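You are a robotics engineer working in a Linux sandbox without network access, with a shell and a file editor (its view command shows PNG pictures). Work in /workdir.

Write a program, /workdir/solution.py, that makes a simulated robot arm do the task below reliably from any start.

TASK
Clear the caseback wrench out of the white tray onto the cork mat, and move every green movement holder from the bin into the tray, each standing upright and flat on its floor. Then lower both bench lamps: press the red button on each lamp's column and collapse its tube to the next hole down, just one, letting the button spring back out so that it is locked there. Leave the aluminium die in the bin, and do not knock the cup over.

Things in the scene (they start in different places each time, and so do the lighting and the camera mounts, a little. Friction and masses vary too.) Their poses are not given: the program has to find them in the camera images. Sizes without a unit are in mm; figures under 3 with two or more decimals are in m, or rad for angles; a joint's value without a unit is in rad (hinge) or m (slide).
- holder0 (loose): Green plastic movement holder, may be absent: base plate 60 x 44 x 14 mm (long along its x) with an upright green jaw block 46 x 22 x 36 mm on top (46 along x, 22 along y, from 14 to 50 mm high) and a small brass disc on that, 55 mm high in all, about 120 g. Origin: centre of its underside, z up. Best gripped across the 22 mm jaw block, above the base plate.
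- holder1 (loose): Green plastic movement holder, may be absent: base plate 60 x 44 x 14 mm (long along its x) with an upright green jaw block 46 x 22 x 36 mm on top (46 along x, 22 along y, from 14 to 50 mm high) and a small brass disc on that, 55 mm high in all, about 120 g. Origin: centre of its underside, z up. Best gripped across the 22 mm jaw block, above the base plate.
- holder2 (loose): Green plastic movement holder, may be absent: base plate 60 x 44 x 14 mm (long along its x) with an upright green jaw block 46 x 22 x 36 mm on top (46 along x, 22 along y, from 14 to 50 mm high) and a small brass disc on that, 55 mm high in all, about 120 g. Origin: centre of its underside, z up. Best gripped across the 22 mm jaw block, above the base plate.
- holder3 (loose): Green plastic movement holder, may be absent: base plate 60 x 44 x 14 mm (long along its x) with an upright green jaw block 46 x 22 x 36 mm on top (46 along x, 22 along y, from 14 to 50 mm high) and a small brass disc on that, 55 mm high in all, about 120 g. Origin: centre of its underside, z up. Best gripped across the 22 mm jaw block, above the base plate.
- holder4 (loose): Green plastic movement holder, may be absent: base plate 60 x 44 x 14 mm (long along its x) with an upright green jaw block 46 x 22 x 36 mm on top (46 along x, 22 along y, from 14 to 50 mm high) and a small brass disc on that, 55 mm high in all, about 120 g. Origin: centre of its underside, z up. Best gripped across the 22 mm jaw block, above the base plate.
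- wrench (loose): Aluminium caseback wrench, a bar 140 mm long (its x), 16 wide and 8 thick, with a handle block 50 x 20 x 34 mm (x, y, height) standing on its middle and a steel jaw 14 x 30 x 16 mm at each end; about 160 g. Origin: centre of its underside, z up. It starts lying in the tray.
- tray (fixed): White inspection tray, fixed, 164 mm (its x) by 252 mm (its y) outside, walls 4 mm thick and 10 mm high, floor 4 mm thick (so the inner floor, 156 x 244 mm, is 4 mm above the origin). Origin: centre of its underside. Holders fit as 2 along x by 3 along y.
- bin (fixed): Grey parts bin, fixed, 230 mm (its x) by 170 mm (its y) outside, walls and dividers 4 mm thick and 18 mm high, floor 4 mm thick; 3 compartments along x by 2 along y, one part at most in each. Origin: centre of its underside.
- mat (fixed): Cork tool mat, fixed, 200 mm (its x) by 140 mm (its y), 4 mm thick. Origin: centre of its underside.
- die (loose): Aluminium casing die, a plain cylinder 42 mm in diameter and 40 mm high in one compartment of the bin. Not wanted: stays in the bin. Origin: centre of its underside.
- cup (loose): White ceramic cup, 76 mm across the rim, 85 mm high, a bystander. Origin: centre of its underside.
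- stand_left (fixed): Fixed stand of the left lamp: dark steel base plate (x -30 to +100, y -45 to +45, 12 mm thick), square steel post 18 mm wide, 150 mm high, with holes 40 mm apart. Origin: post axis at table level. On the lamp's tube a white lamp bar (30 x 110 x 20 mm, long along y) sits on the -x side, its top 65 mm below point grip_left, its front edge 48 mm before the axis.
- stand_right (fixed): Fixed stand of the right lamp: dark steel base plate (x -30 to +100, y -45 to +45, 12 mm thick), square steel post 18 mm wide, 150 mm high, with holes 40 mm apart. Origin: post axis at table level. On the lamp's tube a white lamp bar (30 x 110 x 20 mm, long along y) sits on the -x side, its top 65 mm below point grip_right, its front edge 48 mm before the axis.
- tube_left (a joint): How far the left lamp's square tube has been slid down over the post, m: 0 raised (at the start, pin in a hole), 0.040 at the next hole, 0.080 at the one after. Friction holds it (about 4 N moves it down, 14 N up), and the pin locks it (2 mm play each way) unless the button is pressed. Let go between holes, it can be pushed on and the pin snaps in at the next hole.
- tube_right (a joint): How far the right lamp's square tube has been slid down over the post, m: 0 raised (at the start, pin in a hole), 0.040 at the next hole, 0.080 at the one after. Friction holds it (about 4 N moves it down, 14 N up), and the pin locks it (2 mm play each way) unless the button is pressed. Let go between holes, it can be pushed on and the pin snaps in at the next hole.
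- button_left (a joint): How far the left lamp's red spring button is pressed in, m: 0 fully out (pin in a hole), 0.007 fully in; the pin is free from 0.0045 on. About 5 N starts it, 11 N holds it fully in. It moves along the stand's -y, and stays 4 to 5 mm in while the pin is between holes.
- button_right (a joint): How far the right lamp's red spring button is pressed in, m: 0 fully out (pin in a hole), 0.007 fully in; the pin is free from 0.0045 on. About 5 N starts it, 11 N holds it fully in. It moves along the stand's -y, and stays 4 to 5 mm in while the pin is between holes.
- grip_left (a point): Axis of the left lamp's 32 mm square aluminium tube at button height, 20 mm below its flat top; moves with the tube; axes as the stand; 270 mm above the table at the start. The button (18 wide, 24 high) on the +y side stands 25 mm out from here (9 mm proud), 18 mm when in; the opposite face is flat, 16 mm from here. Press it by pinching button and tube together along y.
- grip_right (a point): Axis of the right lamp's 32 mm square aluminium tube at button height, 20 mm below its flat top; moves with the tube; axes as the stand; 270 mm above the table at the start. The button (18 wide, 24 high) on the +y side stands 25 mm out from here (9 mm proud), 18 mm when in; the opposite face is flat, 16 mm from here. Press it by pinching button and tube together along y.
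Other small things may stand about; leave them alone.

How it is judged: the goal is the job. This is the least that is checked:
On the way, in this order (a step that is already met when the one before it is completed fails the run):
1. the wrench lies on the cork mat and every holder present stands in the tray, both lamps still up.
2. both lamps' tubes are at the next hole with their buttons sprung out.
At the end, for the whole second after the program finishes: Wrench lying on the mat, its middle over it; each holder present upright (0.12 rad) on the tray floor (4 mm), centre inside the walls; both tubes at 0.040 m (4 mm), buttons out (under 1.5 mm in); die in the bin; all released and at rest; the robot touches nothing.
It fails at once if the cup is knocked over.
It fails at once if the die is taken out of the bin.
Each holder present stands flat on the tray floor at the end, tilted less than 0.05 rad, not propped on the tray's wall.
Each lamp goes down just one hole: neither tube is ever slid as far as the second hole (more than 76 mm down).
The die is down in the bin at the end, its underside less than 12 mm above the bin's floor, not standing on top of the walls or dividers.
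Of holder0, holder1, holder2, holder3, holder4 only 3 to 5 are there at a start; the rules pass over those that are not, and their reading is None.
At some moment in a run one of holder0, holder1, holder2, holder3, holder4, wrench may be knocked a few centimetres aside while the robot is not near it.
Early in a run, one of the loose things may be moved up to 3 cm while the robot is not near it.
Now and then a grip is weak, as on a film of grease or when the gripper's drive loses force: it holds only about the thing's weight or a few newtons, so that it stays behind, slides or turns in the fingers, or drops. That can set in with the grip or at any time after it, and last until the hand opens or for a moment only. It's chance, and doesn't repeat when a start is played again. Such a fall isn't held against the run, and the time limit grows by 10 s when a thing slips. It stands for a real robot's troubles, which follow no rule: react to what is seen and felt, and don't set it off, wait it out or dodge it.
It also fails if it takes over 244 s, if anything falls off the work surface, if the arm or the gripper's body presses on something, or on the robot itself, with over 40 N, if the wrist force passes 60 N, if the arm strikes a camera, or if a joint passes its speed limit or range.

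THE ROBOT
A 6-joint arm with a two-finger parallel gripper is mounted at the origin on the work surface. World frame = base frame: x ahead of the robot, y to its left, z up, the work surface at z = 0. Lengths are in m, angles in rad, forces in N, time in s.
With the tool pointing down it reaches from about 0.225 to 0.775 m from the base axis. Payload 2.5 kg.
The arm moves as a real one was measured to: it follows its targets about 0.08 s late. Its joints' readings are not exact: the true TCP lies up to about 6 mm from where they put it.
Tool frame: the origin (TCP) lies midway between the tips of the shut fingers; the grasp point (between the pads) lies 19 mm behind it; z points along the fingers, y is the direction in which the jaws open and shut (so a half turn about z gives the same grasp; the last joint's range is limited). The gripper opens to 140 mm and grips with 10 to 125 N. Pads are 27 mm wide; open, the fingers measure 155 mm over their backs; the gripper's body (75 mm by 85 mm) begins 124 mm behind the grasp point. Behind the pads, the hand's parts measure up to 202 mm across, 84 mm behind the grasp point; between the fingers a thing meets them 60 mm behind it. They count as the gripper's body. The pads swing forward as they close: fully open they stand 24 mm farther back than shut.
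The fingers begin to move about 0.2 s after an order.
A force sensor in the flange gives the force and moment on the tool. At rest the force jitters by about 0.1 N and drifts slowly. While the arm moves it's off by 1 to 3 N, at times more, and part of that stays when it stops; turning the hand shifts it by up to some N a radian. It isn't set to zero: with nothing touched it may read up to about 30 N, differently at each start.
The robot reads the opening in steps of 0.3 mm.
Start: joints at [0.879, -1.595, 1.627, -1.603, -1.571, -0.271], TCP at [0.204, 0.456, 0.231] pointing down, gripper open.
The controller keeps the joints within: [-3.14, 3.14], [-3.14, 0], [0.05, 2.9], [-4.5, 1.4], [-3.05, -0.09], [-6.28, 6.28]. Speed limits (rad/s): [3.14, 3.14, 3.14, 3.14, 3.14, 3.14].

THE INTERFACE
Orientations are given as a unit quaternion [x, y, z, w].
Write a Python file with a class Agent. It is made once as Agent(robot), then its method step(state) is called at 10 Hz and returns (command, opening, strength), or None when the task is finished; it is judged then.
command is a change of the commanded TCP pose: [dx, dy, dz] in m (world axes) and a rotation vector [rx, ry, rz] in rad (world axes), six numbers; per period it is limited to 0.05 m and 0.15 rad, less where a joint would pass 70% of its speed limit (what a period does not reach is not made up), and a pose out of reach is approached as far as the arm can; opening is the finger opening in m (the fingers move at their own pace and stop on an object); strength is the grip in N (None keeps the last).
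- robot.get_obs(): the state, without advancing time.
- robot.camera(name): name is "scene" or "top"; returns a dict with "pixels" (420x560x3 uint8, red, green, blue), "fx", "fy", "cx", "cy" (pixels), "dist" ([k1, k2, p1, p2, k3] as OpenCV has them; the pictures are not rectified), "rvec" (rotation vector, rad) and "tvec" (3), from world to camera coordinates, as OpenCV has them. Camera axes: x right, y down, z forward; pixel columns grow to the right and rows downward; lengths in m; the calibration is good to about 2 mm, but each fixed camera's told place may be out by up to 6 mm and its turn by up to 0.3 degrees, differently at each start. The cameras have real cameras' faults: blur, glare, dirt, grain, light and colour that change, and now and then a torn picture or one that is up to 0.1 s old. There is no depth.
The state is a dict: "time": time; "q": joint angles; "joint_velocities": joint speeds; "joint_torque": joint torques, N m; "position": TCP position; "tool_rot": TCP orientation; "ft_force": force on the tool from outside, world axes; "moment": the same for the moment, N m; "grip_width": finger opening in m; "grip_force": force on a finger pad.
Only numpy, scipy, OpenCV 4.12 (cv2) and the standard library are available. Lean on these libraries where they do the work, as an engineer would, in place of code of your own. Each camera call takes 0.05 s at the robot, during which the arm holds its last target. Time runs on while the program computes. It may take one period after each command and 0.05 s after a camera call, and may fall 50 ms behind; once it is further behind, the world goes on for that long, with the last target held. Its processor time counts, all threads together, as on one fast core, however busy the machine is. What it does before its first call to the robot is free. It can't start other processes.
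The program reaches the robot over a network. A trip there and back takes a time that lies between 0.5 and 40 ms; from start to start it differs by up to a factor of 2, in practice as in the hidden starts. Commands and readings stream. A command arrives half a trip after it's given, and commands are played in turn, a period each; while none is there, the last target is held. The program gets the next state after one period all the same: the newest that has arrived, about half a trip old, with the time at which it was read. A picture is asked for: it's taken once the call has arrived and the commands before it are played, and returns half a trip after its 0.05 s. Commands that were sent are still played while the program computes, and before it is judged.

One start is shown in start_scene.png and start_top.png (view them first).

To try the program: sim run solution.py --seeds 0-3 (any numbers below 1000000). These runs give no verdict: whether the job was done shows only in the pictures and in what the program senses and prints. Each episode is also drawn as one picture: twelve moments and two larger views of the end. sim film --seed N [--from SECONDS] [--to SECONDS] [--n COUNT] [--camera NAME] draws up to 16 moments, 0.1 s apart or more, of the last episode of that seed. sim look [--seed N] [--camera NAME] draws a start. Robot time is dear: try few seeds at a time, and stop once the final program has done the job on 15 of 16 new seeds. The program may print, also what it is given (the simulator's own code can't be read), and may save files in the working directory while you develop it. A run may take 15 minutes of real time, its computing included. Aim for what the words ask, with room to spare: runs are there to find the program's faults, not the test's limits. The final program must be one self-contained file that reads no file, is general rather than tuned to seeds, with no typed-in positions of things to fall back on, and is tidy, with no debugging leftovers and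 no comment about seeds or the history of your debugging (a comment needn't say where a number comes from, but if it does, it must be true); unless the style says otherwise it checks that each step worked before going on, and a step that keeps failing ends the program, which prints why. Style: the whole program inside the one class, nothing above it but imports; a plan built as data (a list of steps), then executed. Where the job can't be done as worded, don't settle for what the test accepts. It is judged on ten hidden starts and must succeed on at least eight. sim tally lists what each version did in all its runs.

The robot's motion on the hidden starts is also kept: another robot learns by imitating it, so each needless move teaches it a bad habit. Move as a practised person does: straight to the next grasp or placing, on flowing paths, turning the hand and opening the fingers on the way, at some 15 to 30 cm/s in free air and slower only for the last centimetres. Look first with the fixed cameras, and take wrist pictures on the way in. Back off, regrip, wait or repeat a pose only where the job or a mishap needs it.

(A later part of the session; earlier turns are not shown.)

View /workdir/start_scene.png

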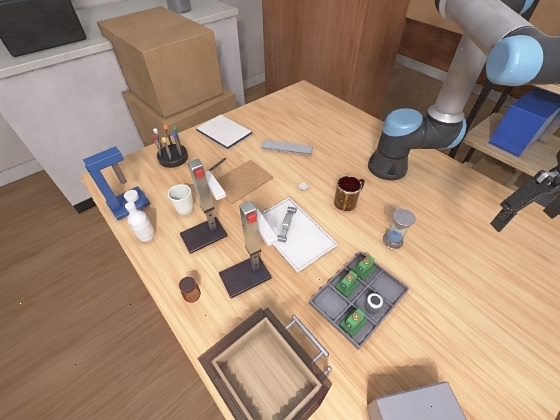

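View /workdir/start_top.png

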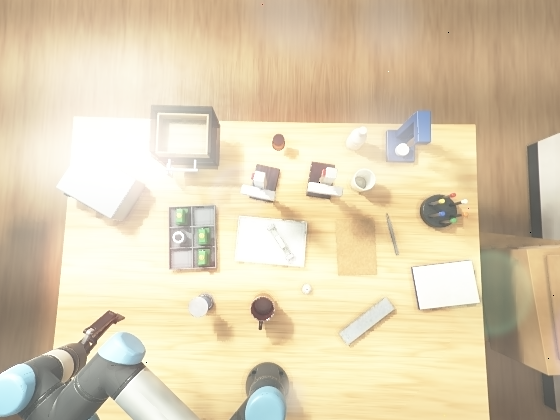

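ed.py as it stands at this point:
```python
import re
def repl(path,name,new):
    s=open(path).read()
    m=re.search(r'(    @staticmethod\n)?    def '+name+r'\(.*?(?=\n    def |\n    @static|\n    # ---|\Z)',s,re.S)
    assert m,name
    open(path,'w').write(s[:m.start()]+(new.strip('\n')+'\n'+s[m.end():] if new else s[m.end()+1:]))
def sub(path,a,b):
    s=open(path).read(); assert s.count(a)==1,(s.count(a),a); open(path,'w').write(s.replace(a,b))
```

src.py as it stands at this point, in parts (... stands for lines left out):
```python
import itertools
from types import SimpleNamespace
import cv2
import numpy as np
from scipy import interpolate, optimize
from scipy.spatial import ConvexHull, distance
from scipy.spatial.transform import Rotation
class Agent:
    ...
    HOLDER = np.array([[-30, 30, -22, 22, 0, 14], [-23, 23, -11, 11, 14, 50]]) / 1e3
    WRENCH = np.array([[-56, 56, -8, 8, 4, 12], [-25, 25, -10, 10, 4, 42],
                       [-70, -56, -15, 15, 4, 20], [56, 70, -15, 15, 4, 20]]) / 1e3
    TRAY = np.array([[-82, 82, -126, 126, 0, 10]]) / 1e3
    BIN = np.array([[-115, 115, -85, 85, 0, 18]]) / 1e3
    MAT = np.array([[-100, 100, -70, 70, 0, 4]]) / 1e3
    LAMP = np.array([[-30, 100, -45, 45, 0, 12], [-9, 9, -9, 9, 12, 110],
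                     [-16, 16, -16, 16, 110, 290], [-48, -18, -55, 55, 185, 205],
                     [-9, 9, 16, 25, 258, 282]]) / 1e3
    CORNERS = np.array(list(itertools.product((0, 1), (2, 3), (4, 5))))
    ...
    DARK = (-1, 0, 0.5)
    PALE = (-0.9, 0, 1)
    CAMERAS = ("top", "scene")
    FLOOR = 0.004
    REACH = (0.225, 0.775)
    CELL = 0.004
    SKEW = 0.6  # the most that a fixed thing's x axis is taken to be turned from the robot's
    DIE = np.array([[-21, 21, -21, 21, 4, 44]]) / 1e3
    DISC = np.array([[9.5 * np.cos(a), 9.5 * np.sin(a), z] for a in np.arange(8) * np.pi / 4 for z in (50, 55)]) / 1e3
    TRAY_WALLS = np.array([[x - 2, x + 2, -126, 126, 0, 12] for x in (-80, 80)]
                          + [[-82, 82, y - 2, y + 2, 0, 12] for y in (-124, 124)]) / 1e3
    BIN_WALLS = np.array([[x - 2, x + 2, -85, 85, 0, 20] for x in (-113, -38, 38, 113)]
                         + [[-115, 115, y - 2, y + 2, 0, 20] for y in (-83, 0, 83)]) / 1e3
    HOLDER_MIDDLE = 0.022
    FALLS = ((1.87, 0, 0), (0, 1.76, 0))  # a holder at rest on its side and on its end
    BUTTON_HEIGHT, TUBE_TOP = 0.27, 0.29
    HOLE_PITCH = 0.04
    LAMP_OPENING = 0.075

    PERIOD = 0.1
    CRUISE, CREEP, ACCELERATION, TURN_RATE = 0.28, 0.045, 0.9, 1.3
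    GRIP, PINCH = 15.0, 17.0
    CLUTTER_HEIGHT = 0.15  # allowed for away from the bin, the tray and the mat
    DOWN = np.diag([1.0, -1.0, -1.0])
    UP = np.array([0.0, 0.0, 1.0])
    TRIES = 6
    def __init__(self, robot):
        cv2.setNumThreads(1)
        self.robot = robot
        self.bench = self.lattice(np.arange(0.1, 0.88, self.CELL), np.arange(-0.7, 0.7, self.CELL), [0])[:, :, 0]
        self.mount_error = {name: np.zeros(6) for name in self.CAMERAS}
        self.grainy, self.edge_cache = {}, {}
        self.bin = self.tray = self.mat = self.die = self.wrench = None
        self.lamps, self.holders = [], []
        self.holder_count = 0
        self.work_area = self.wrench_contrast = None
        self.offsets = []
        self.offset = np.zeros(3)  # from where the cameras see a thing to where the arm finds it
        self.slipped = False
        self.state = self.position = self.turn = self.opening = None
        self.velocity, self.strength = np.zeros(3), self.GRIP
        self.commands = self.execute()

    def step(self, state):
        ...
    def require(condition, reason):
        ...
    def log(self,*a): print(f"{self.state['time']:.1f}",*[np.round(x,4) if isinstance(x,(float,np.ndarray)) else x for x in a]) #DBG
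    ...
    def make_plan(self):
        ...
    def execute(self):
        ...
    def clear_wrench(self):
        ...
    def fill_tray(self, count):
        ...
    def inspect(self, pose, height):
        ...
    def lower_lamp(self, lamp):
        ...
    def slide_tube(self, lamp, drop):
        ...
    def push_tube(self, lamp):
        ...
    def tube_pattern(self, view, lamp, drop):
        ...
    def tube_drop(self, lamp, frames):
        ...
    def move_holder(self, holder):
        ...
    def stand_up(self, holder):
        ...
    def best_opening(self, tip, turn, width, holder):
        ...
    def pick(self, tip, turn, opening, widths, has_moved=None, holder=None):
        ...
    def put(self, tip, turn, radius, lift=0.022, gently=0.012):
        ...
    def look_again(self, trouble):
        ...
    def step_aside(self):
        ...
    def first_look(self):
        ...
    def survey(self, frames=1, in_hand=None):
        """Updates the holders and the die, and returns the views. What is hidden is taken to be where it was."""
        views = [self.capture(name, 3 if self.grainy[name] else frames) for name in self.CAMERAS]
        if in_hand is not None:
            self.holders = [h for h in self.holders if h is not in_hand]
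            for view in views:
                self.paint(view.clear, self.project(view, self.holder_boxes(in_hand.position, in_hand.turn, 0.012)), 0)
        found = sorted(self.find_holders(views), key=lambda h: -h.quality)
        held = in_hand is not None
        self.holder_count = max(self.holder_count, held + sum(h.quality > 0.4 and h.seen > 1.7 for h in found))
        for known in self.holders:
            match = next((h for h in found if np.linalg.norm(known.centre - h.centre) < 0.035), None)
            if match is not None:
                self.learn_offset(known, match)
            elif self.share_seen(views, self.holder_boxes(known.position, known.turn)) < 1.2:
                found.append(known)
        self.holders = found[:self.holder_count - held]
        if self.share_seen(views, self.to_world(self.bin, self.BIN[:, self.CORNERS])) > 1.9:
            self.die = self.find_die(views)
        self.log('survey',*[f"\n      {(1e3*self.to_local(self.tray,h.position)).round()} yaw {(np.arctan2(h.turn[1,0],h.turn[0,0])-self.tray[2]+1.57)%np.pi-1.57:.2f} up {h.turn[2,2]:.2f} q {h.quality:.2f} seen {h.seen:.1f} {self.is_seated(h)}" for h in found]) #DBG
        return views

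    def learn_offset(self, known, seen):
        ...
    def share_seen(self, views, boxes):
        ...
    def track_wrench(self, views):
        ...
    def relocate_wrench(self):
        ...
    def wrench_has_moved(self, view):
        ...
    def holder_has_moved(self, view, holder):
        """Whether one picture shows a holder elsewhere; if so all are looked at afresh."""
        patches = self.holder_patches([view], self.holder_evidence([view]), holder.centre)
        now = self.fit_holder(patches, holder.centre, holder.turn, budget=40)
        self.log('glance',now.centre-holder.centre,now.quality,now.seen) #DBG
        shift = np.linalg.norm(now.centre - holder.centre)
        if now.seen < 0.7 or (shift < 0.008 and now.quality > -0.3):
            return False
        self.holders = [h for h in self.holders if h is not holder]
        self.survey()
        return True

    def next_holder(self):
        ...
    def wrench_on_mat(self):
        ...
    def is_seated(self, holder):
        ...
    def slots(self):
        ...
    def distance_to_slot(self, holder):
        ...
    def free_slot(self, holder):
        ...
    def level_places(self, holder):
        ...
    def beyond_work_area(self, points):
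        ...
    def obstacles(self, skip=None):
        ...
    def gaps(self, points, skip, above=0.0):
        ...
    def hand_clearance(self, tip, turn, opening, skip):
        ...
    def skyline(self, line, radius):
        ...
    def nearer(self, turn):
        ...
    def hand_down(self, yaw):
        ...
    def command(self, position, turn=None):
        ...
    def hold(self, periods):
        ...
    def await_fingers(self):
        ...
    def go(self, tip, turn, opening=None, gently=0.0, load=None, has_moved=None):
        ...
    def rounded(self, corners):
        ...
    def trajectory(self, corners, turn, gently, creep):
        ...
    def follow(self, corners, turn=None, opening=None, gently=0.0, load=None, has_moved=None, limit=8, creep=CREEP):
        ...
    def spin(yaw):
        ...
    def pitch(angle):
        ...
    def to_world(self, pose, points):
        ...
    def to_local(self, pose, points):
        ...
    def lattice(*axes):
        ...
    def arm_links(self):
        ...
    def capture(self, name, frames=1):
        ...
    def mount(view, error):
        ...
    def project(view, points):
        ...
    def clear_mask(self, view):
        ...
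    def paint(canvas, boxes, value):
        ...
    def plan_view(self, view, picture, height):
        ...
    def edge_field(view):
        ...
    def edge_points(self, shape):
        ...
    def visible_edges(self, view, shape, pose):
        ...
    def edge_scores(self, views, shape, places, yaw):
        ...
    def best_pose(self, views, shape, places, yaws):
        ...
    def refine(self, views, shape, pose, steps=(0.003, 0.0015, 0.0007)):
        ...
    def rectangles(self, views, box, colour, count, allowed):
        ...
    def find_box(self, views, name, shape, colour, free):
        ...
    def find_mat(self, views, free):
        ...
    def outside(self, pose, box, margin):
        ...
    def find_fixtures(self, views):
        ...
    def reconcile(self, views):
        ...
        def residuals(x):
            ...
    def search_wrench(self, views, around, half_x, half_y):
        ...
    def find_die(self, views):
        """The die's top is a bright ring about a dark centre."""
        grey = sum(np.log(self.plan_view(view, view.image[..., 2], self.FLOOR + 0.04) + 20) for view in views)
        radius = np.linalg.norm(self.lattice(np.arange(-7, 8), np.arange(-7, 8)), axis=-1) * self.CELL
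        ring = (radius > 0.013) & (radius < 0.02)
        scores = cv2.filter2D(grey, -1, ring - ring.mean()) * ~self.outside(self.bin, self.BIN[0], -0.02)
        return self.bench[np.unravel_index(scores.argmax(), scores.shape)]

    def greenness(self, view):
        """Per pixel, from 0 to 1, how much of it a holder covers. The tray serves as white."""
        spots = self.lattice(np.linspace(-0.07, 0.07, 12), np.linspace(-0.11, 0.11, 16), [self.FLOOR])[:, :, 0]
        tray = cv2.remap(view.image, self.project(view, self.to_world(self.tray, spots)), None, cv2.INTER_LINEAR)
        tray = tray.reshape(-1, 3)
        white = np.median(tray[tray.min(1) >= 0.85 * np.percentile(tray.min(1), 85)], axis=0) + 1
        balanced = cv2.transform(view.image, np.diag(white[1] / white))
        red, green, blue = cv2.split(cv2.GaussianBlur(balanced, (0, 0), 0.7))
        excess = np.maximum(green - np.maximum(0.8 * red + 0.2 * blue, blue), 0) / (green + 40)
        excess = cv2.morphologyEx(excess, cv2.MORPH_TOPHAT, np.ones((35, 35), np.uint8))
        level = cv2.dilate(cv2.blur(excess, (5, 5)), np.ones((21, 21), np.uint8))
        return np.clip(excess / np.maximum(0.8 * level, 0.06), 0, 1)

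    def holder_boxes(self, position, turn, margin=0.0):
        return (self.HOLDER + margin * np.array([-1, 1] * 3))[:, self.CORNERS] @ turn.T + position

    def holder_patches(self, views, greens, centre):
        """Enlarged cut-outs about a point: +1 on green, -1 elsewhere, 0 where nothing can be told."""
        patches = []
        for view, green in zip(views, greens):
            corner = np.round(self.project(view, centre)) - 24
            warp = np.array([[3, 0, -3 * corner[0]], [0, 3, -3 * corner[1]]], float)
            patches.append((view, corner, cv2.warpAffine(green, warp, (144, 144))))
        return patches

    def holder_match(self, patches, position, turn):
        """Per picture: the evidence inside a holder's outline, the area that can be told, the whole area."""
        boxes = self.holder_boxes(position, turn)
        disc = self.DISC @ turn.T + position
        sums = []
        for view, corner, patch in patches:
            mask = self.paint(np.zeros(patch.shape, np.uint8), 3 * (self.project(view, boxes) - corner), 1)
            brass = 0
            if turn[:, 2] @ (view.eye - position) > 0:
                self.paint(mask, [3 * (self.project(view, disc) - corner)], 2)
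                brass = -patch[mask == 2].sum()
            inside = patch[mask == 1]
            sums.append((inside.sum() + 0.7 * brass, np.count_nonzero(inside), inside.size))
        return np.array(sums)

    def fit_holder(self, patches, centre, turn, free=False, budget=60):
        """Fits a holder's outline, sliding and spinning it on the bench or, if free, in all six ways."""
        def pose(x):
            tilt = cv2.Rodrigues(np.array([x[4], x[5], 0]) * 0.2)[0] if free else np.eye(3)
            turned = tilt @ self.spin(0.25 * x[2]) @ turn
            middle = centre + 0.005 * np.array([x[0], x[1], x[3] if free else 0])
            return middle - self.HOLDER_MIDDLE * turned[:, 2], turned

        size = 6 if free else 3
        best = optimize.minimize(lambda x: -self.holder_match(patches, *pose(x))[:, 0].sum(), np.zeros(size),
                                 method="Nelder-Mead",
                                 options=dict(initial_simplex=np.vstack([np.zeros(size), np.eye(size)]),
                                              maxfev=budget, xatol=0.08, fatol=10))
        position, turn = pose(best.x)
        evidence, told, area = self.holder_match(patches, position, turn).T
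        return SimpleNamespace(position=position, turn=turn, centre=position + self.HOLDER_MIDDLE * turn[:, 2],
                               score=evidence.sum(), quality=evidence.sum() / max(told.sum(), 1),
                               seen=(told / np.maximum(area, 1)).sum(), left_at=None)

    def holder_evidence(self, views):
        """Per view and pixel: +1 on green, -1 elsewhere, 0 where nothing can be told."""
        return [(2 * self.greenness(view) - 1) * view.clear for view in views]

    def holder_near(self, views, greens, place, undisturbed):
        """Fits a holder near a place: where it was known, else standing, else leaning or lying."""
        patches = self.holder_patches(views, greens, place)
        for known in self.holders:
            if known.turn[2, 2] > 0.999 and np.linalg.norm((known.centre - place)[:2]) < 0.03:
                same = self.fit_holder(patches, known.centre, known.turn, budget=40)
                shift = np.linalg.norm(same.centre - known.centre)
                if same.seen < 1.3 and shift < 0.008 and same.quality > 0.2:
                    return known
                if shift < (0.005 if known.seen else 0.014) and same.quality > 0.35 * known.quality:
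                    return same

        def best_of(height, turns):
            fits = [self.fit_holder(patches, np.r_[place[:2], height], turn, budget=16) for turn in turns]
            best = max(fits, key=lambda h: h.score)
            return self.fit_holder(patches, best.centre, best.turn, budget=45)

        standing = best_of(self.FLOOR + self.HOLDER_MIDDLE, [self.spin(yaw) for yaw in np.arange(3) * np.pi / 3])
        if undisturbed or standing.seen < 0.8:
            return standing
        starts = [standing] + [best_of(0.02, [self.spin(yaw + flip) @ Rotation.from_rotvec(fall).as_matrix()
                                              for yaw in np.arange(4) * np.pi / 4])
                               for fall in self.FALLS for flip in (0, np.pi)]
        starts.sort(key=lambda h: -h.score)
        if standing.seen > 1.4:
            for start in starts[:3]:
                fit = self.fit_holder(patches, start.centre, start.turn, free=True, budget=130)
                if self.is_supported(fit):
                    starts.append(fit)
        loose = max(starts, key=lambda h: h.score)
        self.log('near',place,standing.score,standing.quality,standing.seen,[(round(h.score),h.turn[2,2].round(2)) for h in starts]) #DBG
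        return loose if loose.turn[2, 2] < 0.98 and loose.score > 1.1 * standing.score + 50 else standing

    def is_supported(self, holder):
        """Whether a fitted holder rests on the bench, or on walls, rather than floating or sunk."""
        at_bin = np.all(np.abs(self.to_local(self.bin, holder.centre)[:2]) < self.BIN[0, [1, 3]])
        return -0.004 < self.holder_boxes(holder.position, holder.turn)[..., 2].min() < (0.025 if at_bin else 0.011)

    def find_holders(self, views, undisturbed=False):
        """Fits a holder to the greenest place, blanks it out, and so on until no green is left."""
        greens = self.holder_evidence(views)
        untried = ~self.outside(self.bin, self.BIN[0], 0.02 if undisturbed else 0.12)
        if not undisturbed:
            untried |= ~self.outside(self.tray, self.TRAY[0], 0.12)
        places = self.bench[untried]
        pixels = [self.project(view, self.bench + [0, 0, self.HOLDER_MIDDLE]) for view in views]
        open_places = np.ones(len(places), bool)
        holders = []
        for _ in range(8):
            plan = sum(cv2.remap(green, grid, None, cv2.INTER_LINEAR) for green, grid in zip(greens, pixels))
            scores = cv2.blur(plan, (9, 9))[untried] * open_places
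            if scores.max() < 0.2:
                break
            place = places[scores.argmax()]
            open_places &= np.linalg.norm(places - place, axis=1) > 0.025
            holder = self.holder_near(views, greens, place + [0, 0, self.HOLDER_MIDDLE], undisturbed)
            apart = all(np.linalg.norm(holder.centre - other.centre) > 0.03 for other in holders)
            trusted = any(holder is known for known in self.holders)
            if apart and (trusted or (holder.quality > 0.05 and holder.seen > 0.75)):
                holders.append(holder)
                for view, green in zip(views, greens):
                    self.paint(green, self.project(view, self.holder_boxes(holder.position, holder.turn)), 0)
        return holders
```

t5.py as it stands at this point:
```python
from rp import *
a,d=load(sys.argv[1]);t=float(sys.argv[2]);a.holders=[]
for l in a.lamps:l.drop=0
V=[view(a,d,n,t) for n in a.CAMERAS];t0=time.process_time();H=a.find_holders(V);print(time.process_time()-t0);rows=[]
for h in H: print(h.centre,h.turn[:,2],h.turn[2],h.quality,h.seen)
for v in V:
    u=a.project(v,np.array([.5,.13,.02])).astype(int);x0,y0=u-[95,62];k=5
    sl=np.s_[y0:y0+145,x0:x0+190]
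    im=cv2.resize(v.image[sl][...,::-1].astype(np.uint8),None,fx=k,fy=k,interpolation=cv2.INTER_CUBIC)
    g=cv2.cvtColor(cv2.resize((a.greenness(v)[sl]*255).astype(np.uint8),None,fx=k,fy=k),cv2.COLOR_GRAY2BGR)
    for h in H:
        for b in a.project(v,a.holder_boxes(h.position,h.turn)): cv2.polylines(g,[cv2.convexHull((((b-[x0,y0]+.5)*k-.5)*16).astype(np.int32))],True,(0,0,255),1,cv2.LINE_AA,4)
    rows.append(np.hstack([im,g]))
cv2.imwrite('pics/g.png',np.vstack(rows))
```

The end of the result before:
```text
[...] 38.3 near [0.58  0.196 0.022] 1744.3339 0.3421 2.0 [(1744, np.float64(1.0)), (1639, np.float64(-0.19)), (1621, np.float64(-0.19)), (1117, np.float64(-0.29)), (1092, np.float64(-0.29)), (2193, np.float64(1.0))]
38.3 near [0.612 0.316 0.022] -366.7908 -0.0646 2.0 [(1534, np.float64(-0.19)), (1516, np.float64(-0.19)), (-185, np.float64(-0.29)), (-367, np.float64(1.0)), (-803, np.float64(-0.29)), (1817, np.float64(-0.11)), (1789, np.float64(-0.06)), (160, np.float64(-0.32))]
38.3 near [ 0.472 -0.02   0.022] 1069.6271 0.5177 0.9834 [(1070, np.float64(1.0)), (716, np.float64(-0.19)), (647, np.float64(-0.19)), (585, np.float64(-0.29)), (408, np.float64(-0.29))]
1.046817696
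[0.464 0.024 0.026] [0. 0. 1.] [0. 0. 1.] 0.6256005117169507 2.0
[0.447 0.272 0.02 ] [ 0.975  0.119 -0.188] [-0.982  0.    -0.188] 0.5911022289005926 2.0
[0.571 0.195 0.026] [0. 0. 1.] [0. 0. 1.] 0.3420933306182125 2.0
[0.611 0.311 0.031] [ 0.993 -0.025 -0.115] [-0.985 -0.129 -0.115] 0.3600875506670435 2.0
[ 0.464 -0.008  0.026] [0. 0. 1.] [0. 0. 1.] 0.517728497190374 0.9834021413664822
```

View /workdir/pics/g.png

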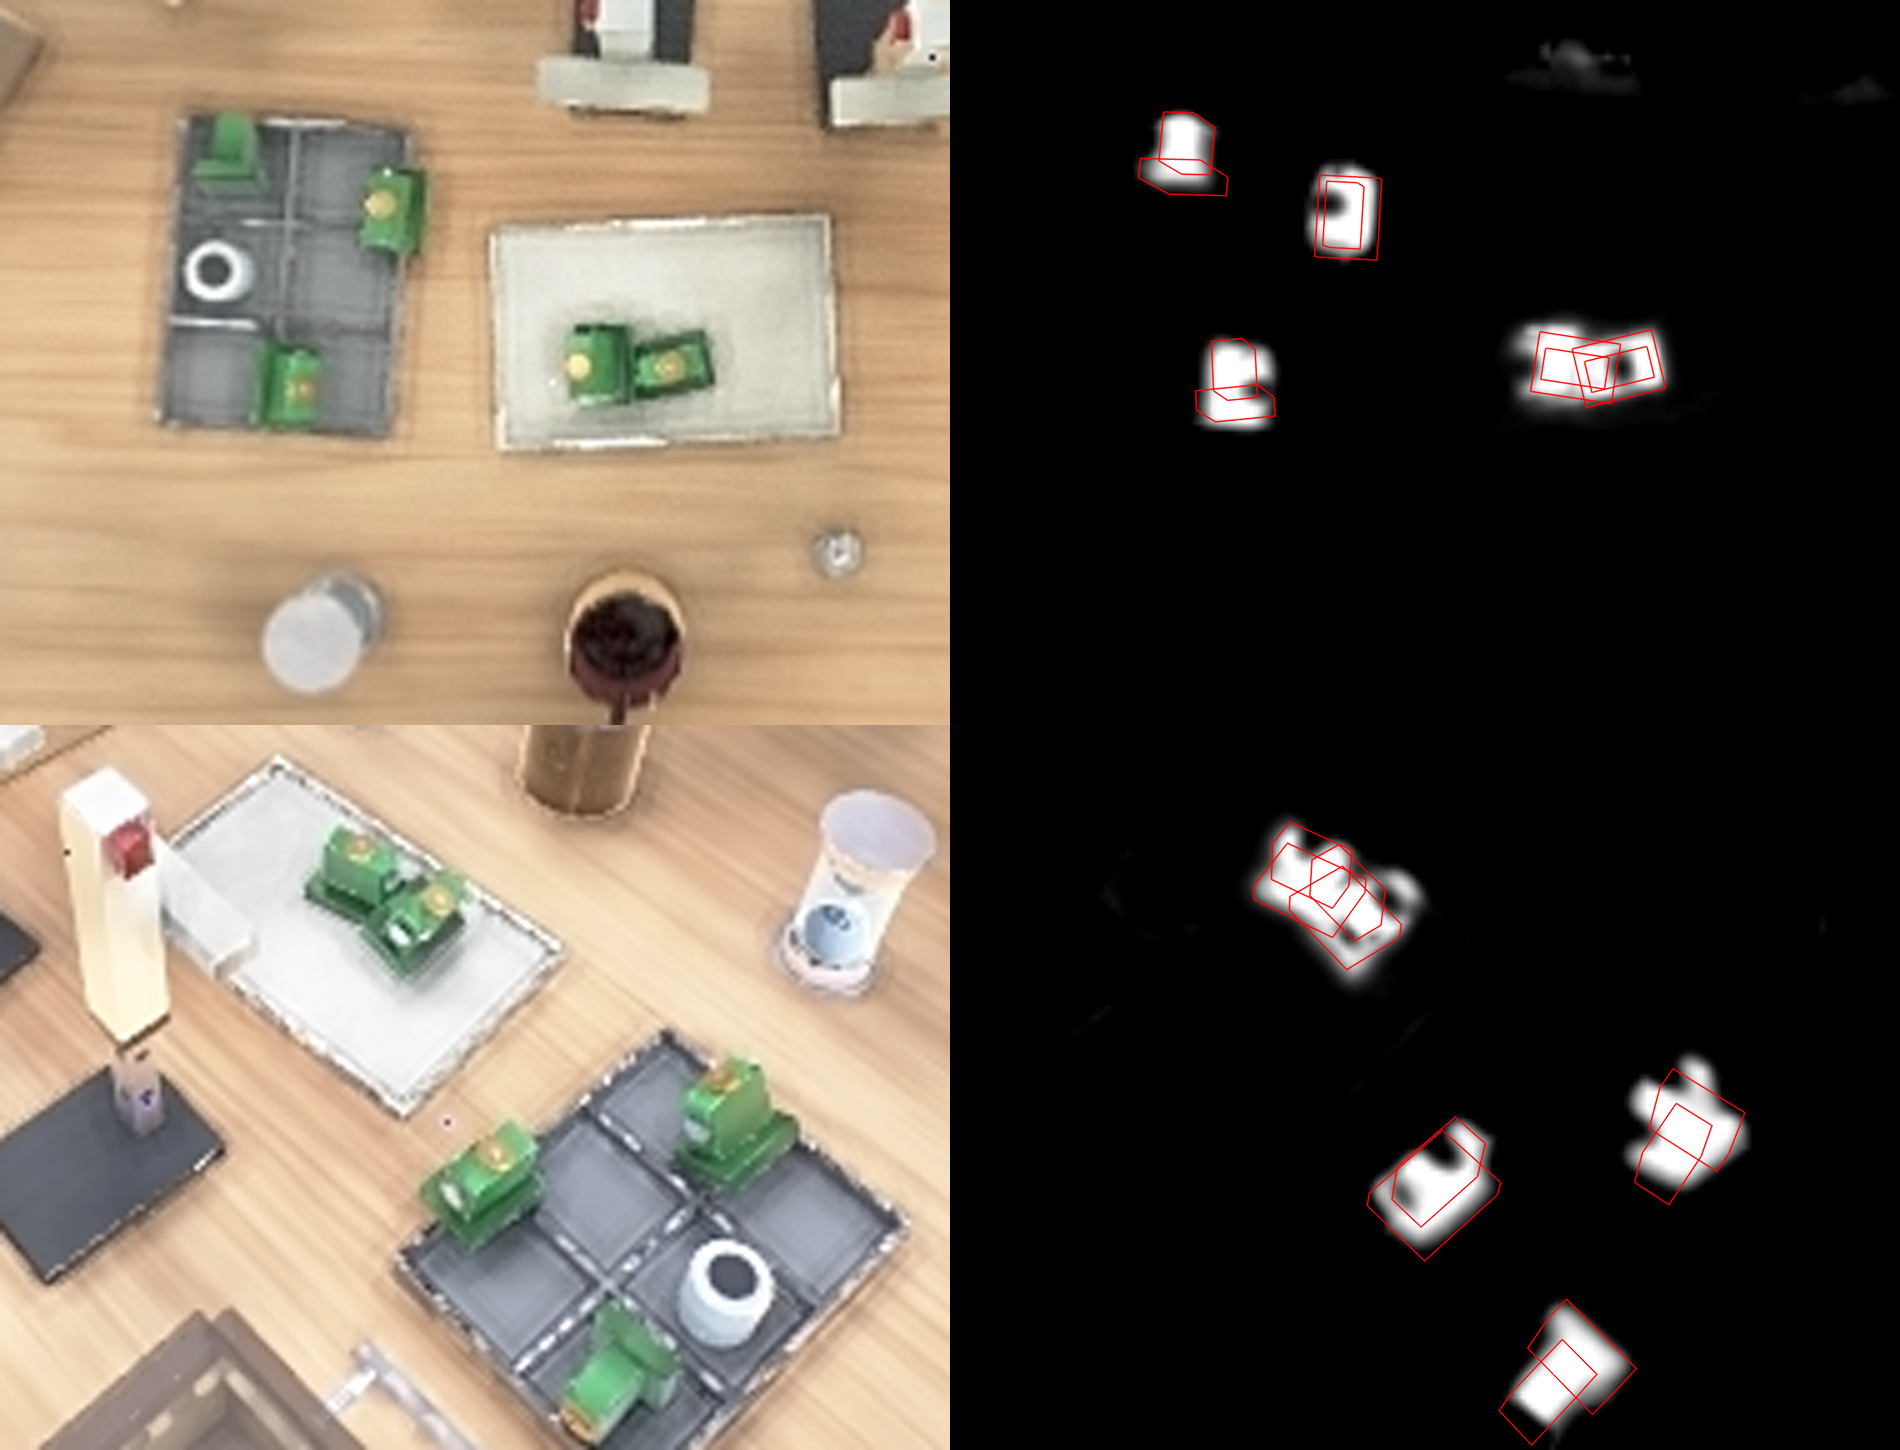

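```bash
cd /workdir; cat > e8.py <<'E'
from ed import *
P='src.py'
sub(P,'def greenness(self, view):\n        """Per pixel, from 0 to 1, how much of it a holder covers. The tray serves as white."""',
'''def holder_evidence(self, view):
        """Two layers: green (+1) or not (-1), and brass within green; both 0 where nothing can be told.

        The tray serves as the white reference.
        """''')
sub(P,'''        return np.clip(excess / np.maximum(0.8 * level, 0.06), 0, 1)
''','''        cover = np.clip(excess / np.maximum(0.68 * level, 0.06), 0, 1)
        holes = cv2.morphologyEx(cover, cv2.MORPH_BLACKHAT, cv2.getStructuringElement(cv2.MORPH_ELLIPSE, (9, 9)))
        brass = holes * np.clip(6 * (red - blue) / (red + 40), 0, 1)
        return cv2.merge([(2 * cover - 1) * view.clear, brass * view.clear])
''')
s=open(P).read(); i=s.index('    def holder_evidence(self, views)'); j=s.index('    def holder_near'); open(P,'w').write(s[:i]+s[j:])
sub(P,'self.holder_evidence([view])','[self.holder_evidence(view)]')
repl(P,'holder_patches','''
    def holder_patches(self, views, evidence, centre):
        """Per view, a cut-out of the evidence about a point, three times enlarged."""
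        patches = []
        for view, layers in zip(views, evidence):
            corner = np.round(self.project(view, centre)) - 24
            warp = np.array([[3, 0, -3 * corner[0]], [0, 3, -3 * corner[1]]], float)
            patches.append((view, corner, *cv2.split(cv2.warpAffine(layers, warp, (144, 144)))))
        return patches

    def holder_masks(self, view, position, turn, corner, size):
        """Where a holder's green and its brass disc appear in an enlarged cut-out."""
        body, disc = np.zeros((2, size, size), np.uint8)
        self.paint(body, 3 * (self.project(view, self.holder_boxes(position, turn)) - corner), 1)
        if turn[:, 2] @ (view.eye - position) > 0:
            self.paint(disc, [3 * (self.project(view, self.DISC @ turn.T + position) - corner)], 1)
        return cv2.subtract(body, disc), disc
''')
repl(P,'holder_match','''
    def holder_score(self, patches, position, turn):
        score = 0
        for view, corner, green, brass in patches:
            body, disc = self.holder_masks(view, position, turn, corner, len(green))
            score += cv2.countNonZero(body) * cv2.mean(green, body)[0]
            score += cv2.countNonZero(disc) * (3 * cv2.mean(brass, disc)[0] - 0.5 * cv2.mean(green, disc)[0])
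        return score
''')
sub(P,'-self.holder_match(patches, *pose(x))[:, 0].sum()','-self.holder_score(patches, *pose(x))')
s=open(P).read(); i=s.index('        evidence, told, area ='); j=s.index('left_at=None)\n',i)+len('left_at=None)\n')
open(P,'w').write(s[:i]+'''        inside = [green[self.holder_masks(view, position, turn, corner, len(green))[0] > 0]
                  for view, corner, green, _ in patches]
        return SimpleNamespace(
            position=position, turn=turn, centre=position + self.HOLDER_MIDDLE * turn[:, 2], score=-best.fun,
            quality=sum(map(np.sum, inside)) / max(sum(map(np.count_nonzero, inside)), 1),
            seen=sum(np.count_nonzero(part) / max(part.size, 1) for part in inside), left_at=None)
'''+s[j:])
repl(P,'holder_near','''
    def confirm_holder(self, views, evidence, known):
        """A holder's new fit if it is still as it was known, else None."""
        same = self.fit_holder(self.holder_patches(views, evidence, known.centre), known.centre, known.turn, budget=40)
        shift = np.linalg.norm(same.centre - known.centre)
        if self.share_seen(views, self.holder_boxes(known.position, known.turn)) < 0.6:
            return known
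        if same.seen < 1.3:
            return known if shift < (0.008 if known.seen else 0.014) and same.quality > 0.1 else None
        return same if shift < (0.005 if known.seen else 0.014) and same.quality > 0.45 * known.quality else None

    def standing_holder(self, patches, place):
        """The best fit near a place of a holder that stands on the floor."""
        centre = np.r_[place[:2], self.FLOOR + self.HOLDER_MIDDLE]
        fits = [self.fit_holder(patches, centre, self.spin(yaw), budget=16) for yaw in np.arange(3) * np.pi / 3]
        best = max(fits, key=lambda h: h.score)
        return self.fit_holder(patches, best.centre, best.turn, budget=45)

    def tumbled_holder(self, patches, place):
        """The best fit near a place of a holder in any attitude, or None."""
        steps = np.arange(-0.021, 0.022, 0.003)
        centres = self.lattice(place[0] + steps, place[1] + steps, np.arange(0.013, 0.05, 0.003)).reshape(-1, 3)
        small = [(view, self.project(view, centres)[None] - corner - 16,
                  np.dstack([green, 3 * brass - 0.5 * green])[1::3, 1::3].copy())
                 for view, corner, green, brass in patches]
        rough = []
        for turn in self.attitudes:
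            scores = 0
            for view, pixels, layers in small:
                masks = self.holder_masks(view, place - self.HOLDER_MIDDLE * turn[:, 2], turn,
                                          self.project(view, place) - 16, 96)
                template = cv2.resize(np.float32(cv2.merge(masks)), (32, 32), interpolation=cv2.INTER_AREA)
                scores += cv2.remap(cv2.matchTemplate(layers, template, cv2.TM_CCORR), pixels, None, cv2.INTER_LINEAR)
            rough.append((scores.max(), centres[scores.argmax()], turn))
        rough.sort(key=lambda r: -r[0])
        fits = [self.fit_holder(patches, centre, turn, free=True, budget=130) for _, centre, turn in rough[:5]]
        return max(filter(self.is_supported, fits), key=lambda h: h.score, default=None)

    def holder_near(self, patches, place, undisturbed):
        """A standing holder near a place, unless another attitude explains the pictures clearly better."""
        standing = self.standing_holder(patches, place)
        other = None if undisturbed or standing.seen < 0.8 else self.tumbled_holder(patches, place)
        if other is None:
            return standing
        self.log('near',place,standing.score,standing.quality,standing.seen,other.score,other.turn[2],other.position[2]) #DBG
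        differs = other.turn[2, 2] < 0.98 or other.position[2] > 0.013
        return other if differs and other.score > 1.06 * standing.score + 100 else standing
''')
repl(P,'find_holders','''
    def find_holders(self, views, undisturbed=False):
        """Confirms the known holders, then fits new ones to whatever green those leave unexplained."""
        evidence = [self.holder_evidence(view) for view in views]

        def blank_out(holder):
            for view, layers in zip(views, evidence):
                self.paint(layers, self.project(view, self.holder_boxes(holder.position, holder.turn)), 0)

        holders = [h for h in (self.confirm_holder(views, evidence, known) for known in self.holders) if h]
        for holder in holders:
            blank_out(holder)
        untried = ~self.outside(self.bin, self.BIN[0], 0.02) if undisturbed else self.beyond_work_area(self.bench) < 0.1
        grids = [self.project(view, self.bench + self.HOLDER_MIDDLE * self.UP) for view in views]
        for _ in range(7 - len(holders)):
            plan = sum(cv2.remap(layers, grid, None, cv2.INTER_LINEAR)[..., 0] for layers, grid in zip(evidence, grids))
            scores = cv2.blur(plan, (9, 9)) * untried
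            if scores.max() < 0.2:
                break
            place = self.bench[np.unravel_index(scores.argmax(), scores.shape)] + self.HOLDER_MIDDLE * self.UP
            untried &= np.linalg.norm((self.bench - place)[..., :2], axis=-1) > 0.025
            holder = self.holder_near(self.holder_patches(views, evidence, place), place, undisturbed)
            apart = all(np.linalg.norm(holder.centre - other.centre) > 0.033 for other in holders)
            if apart and holder.quality > 0.05 and holder.seen > 0.75:
                holders.append(holder)
                blank_out(holder)
        return holders
''')
sub(P,"    FALLS = ((1.87, 0, 0), (0, 1.76, 0))  # a holder at rest on its side and on its end\n","")
sub(P,'''        self.mount_error = {''','''        falls = [(0, 0)] + [fall for tilt in (0.35, 0.7, 1.1, 1.5, 1.85, 2.2) for fall in ((tilt, 0), (0, tilt))]
        self.attitudes = Rotation.from_euler(
            "xyz", [(*fall, yaw) for fall in falls for yaw in np.arange(18) * np.pi / 9]).as_matrix()
        self.mount_error = {''')
sub(P,"self.holder_boxes(known.position, known.turn)) < 1.2:","self.holder_boxes(known.position, known.turn)) < 1.1:")
E
python3 e8.py; sed -i 's/a.greenness(v)\[sl\]\*255/(a.holder_evidence(v)[sl][...,0]+1)*127/' rp.py t5.py;  sed -i 's/a.greenness(v)/(a.holder_evidence(v)[...,0]*.5+.5)/' t1.py; python3 t5.py mess 99; python3 t5.py 0 46 | cut -c1-150;  python3 t5.py 5 49;python3 t5.py 11 35; python3 t5.py mess 99 >/dev/null
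```

View /workdir/pics/g.png

```text
Traceback (most recent call last):
  File "/workdir/t5.py", line 4, in <module>
    V=[view(a,d,n,t) for n in a.CAMERAS];t0=time.process_time();H=a.find_holders(V);print(time.process_time()-t0);rows=[]
                                                                  ~~~~~~~~~~~~~~^^^
  File "/workdir/src.py", line 1126, in find_holders
    untried = ~self.outside(self.bin, self.BIN[0], 0.02) if undisturbed else self.beyond_work_area(self.bench) < 0.1
                                                                             ~~~~~~~~~~~~~~~~~~~~~^^^^^^^^^^^^
  File "/workdir/src.py", line 517, in beyond_work_area
    return (points[..., :2] @ self.work_area[:, :2].T + self.work_area[:, 2]).max(-1)
                              ~~~~~~~~~~~~~~^^^^^^^
TypeError: 'NoneType' object is not subscriptable
Traceback (most recent call last):
  File "/workdir/t5.py", line 4, in <module>
    V=[view(a,d,n,t) for n in a.CAMERAS];t0=time.process_time();H=a.find_holders(V);print(time.process_time()-t0);rows=[]
                                                                  ~~~~~~~~~~~~~~^^^
  File "/workdir/src.py", line 1126, in find_holders
    untried = ~self.outside(self.bin, self.BIN[0], 0.02) if undisturbed else self.beyond_work_area(self.bench) < 0.1
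                                                                             ~~~~~~~~~~~~~~~~~~~~~^^^^^^^^^^^^
  File "/workdir/src.py", line 517, in beyond_work_area
    return (points[..., :2] @ self.work_area[:, :2].T + self.work_area[:, 2]).max(-1)
                              ~~~~~~~~~~~~~~^^^^^^^
TypeError: 'NoneType' object is not subscriptable
Traceback (most recent call last):
  File "/workdir/t5.py", line 4, in <module>
    V=[view(a,d,n,t) for n in a.CAMERAS];t0=time.process_time();H=a.find_holders(V);print(time.process_time()-t0);rows=[]
                                                                  ~~~~~~~~~~~~~~^^^
  File "/workdir/src.py", line 1126, in find_holders
    untried = ~self.outside(self.bin, self.BIN[0], 0.02) if undisturbed else self.beyond_work_area(self.bench) < 0.1
                                                                             ~~~~~~~~~~~~~~~~~~~~~^^^^^^^^^^^^
  File "/workdir/src.py", line 517, in beyond_work_area
    return (points[..., :2] @ self.work_area[:, :2].T + self.work_area[:, 2]).max(-1)
                              ~~~~~~~~~~~~~~^^^^^^^
TypeError: 'NoneType' object is not subscriptable
Traceback (most recent call last):
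  File "/workdir/t5.py", line 4, in <module>
    V=[view(a,d,n,t) for n in a.CAMERAS];t0=time.process_time();H=a.find_holders(V);print(time.process_time()-t0);rows=[]
                                                                  ~~~~~~~~~~~~~~^^^
  File "/workdir/src.py", line 1126, in find_holders
    untried = ~self.outside(self.bin, self.BIN[0], 0.02) if undisturbed else self.beyond_work_area(self.bench) < 0.1
                                                                             ~~~~~~~~~~~~~~~~~~~~~^^^^^^^^^^^^
  File "/workdir/src.py", line 517, in beyond_work_area
    return (points[..., :2] @ self.work_area[:, :2].T + self.work_area[:, 2]).max(-1)
                              ~~~~~~~~~~~~~~^^^^^^^
TypeError: 'NoneType' object is not subscriptable
Traceback (most recent call last):
  File "/workdir/t5.py", line 4, in <module>
    V=[view(a,d,n,t) for n in a.CAMERAS];t0=time.process_time();H=a.find_holders(V);print(time.process_time()-t0);rows=[]
                                                                  ~~~~~~~~~~~~~~^^^
  File "/workdir/src.py", line 1126, in find_holders
    untried = ~self.outside(self.bin, self.BIN[0], 0.02) if undisturbed else self.beyond_work_area(self.bench) < 0.1
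                                                                             ~~~~~~~~~~~~~~~~~~~~~^^^^^^^^^^^^
  File "/workdir/src.py", line 517, in beyond_work_area
    return (points[..., :2] @ self.work_area[:, :2].T + self.work_area[:, 2]).max(-1)
                              ~~~~~~~~~~~~~~^^^^^^^
TypeError: 'NoneType' object is not subscriptable
```

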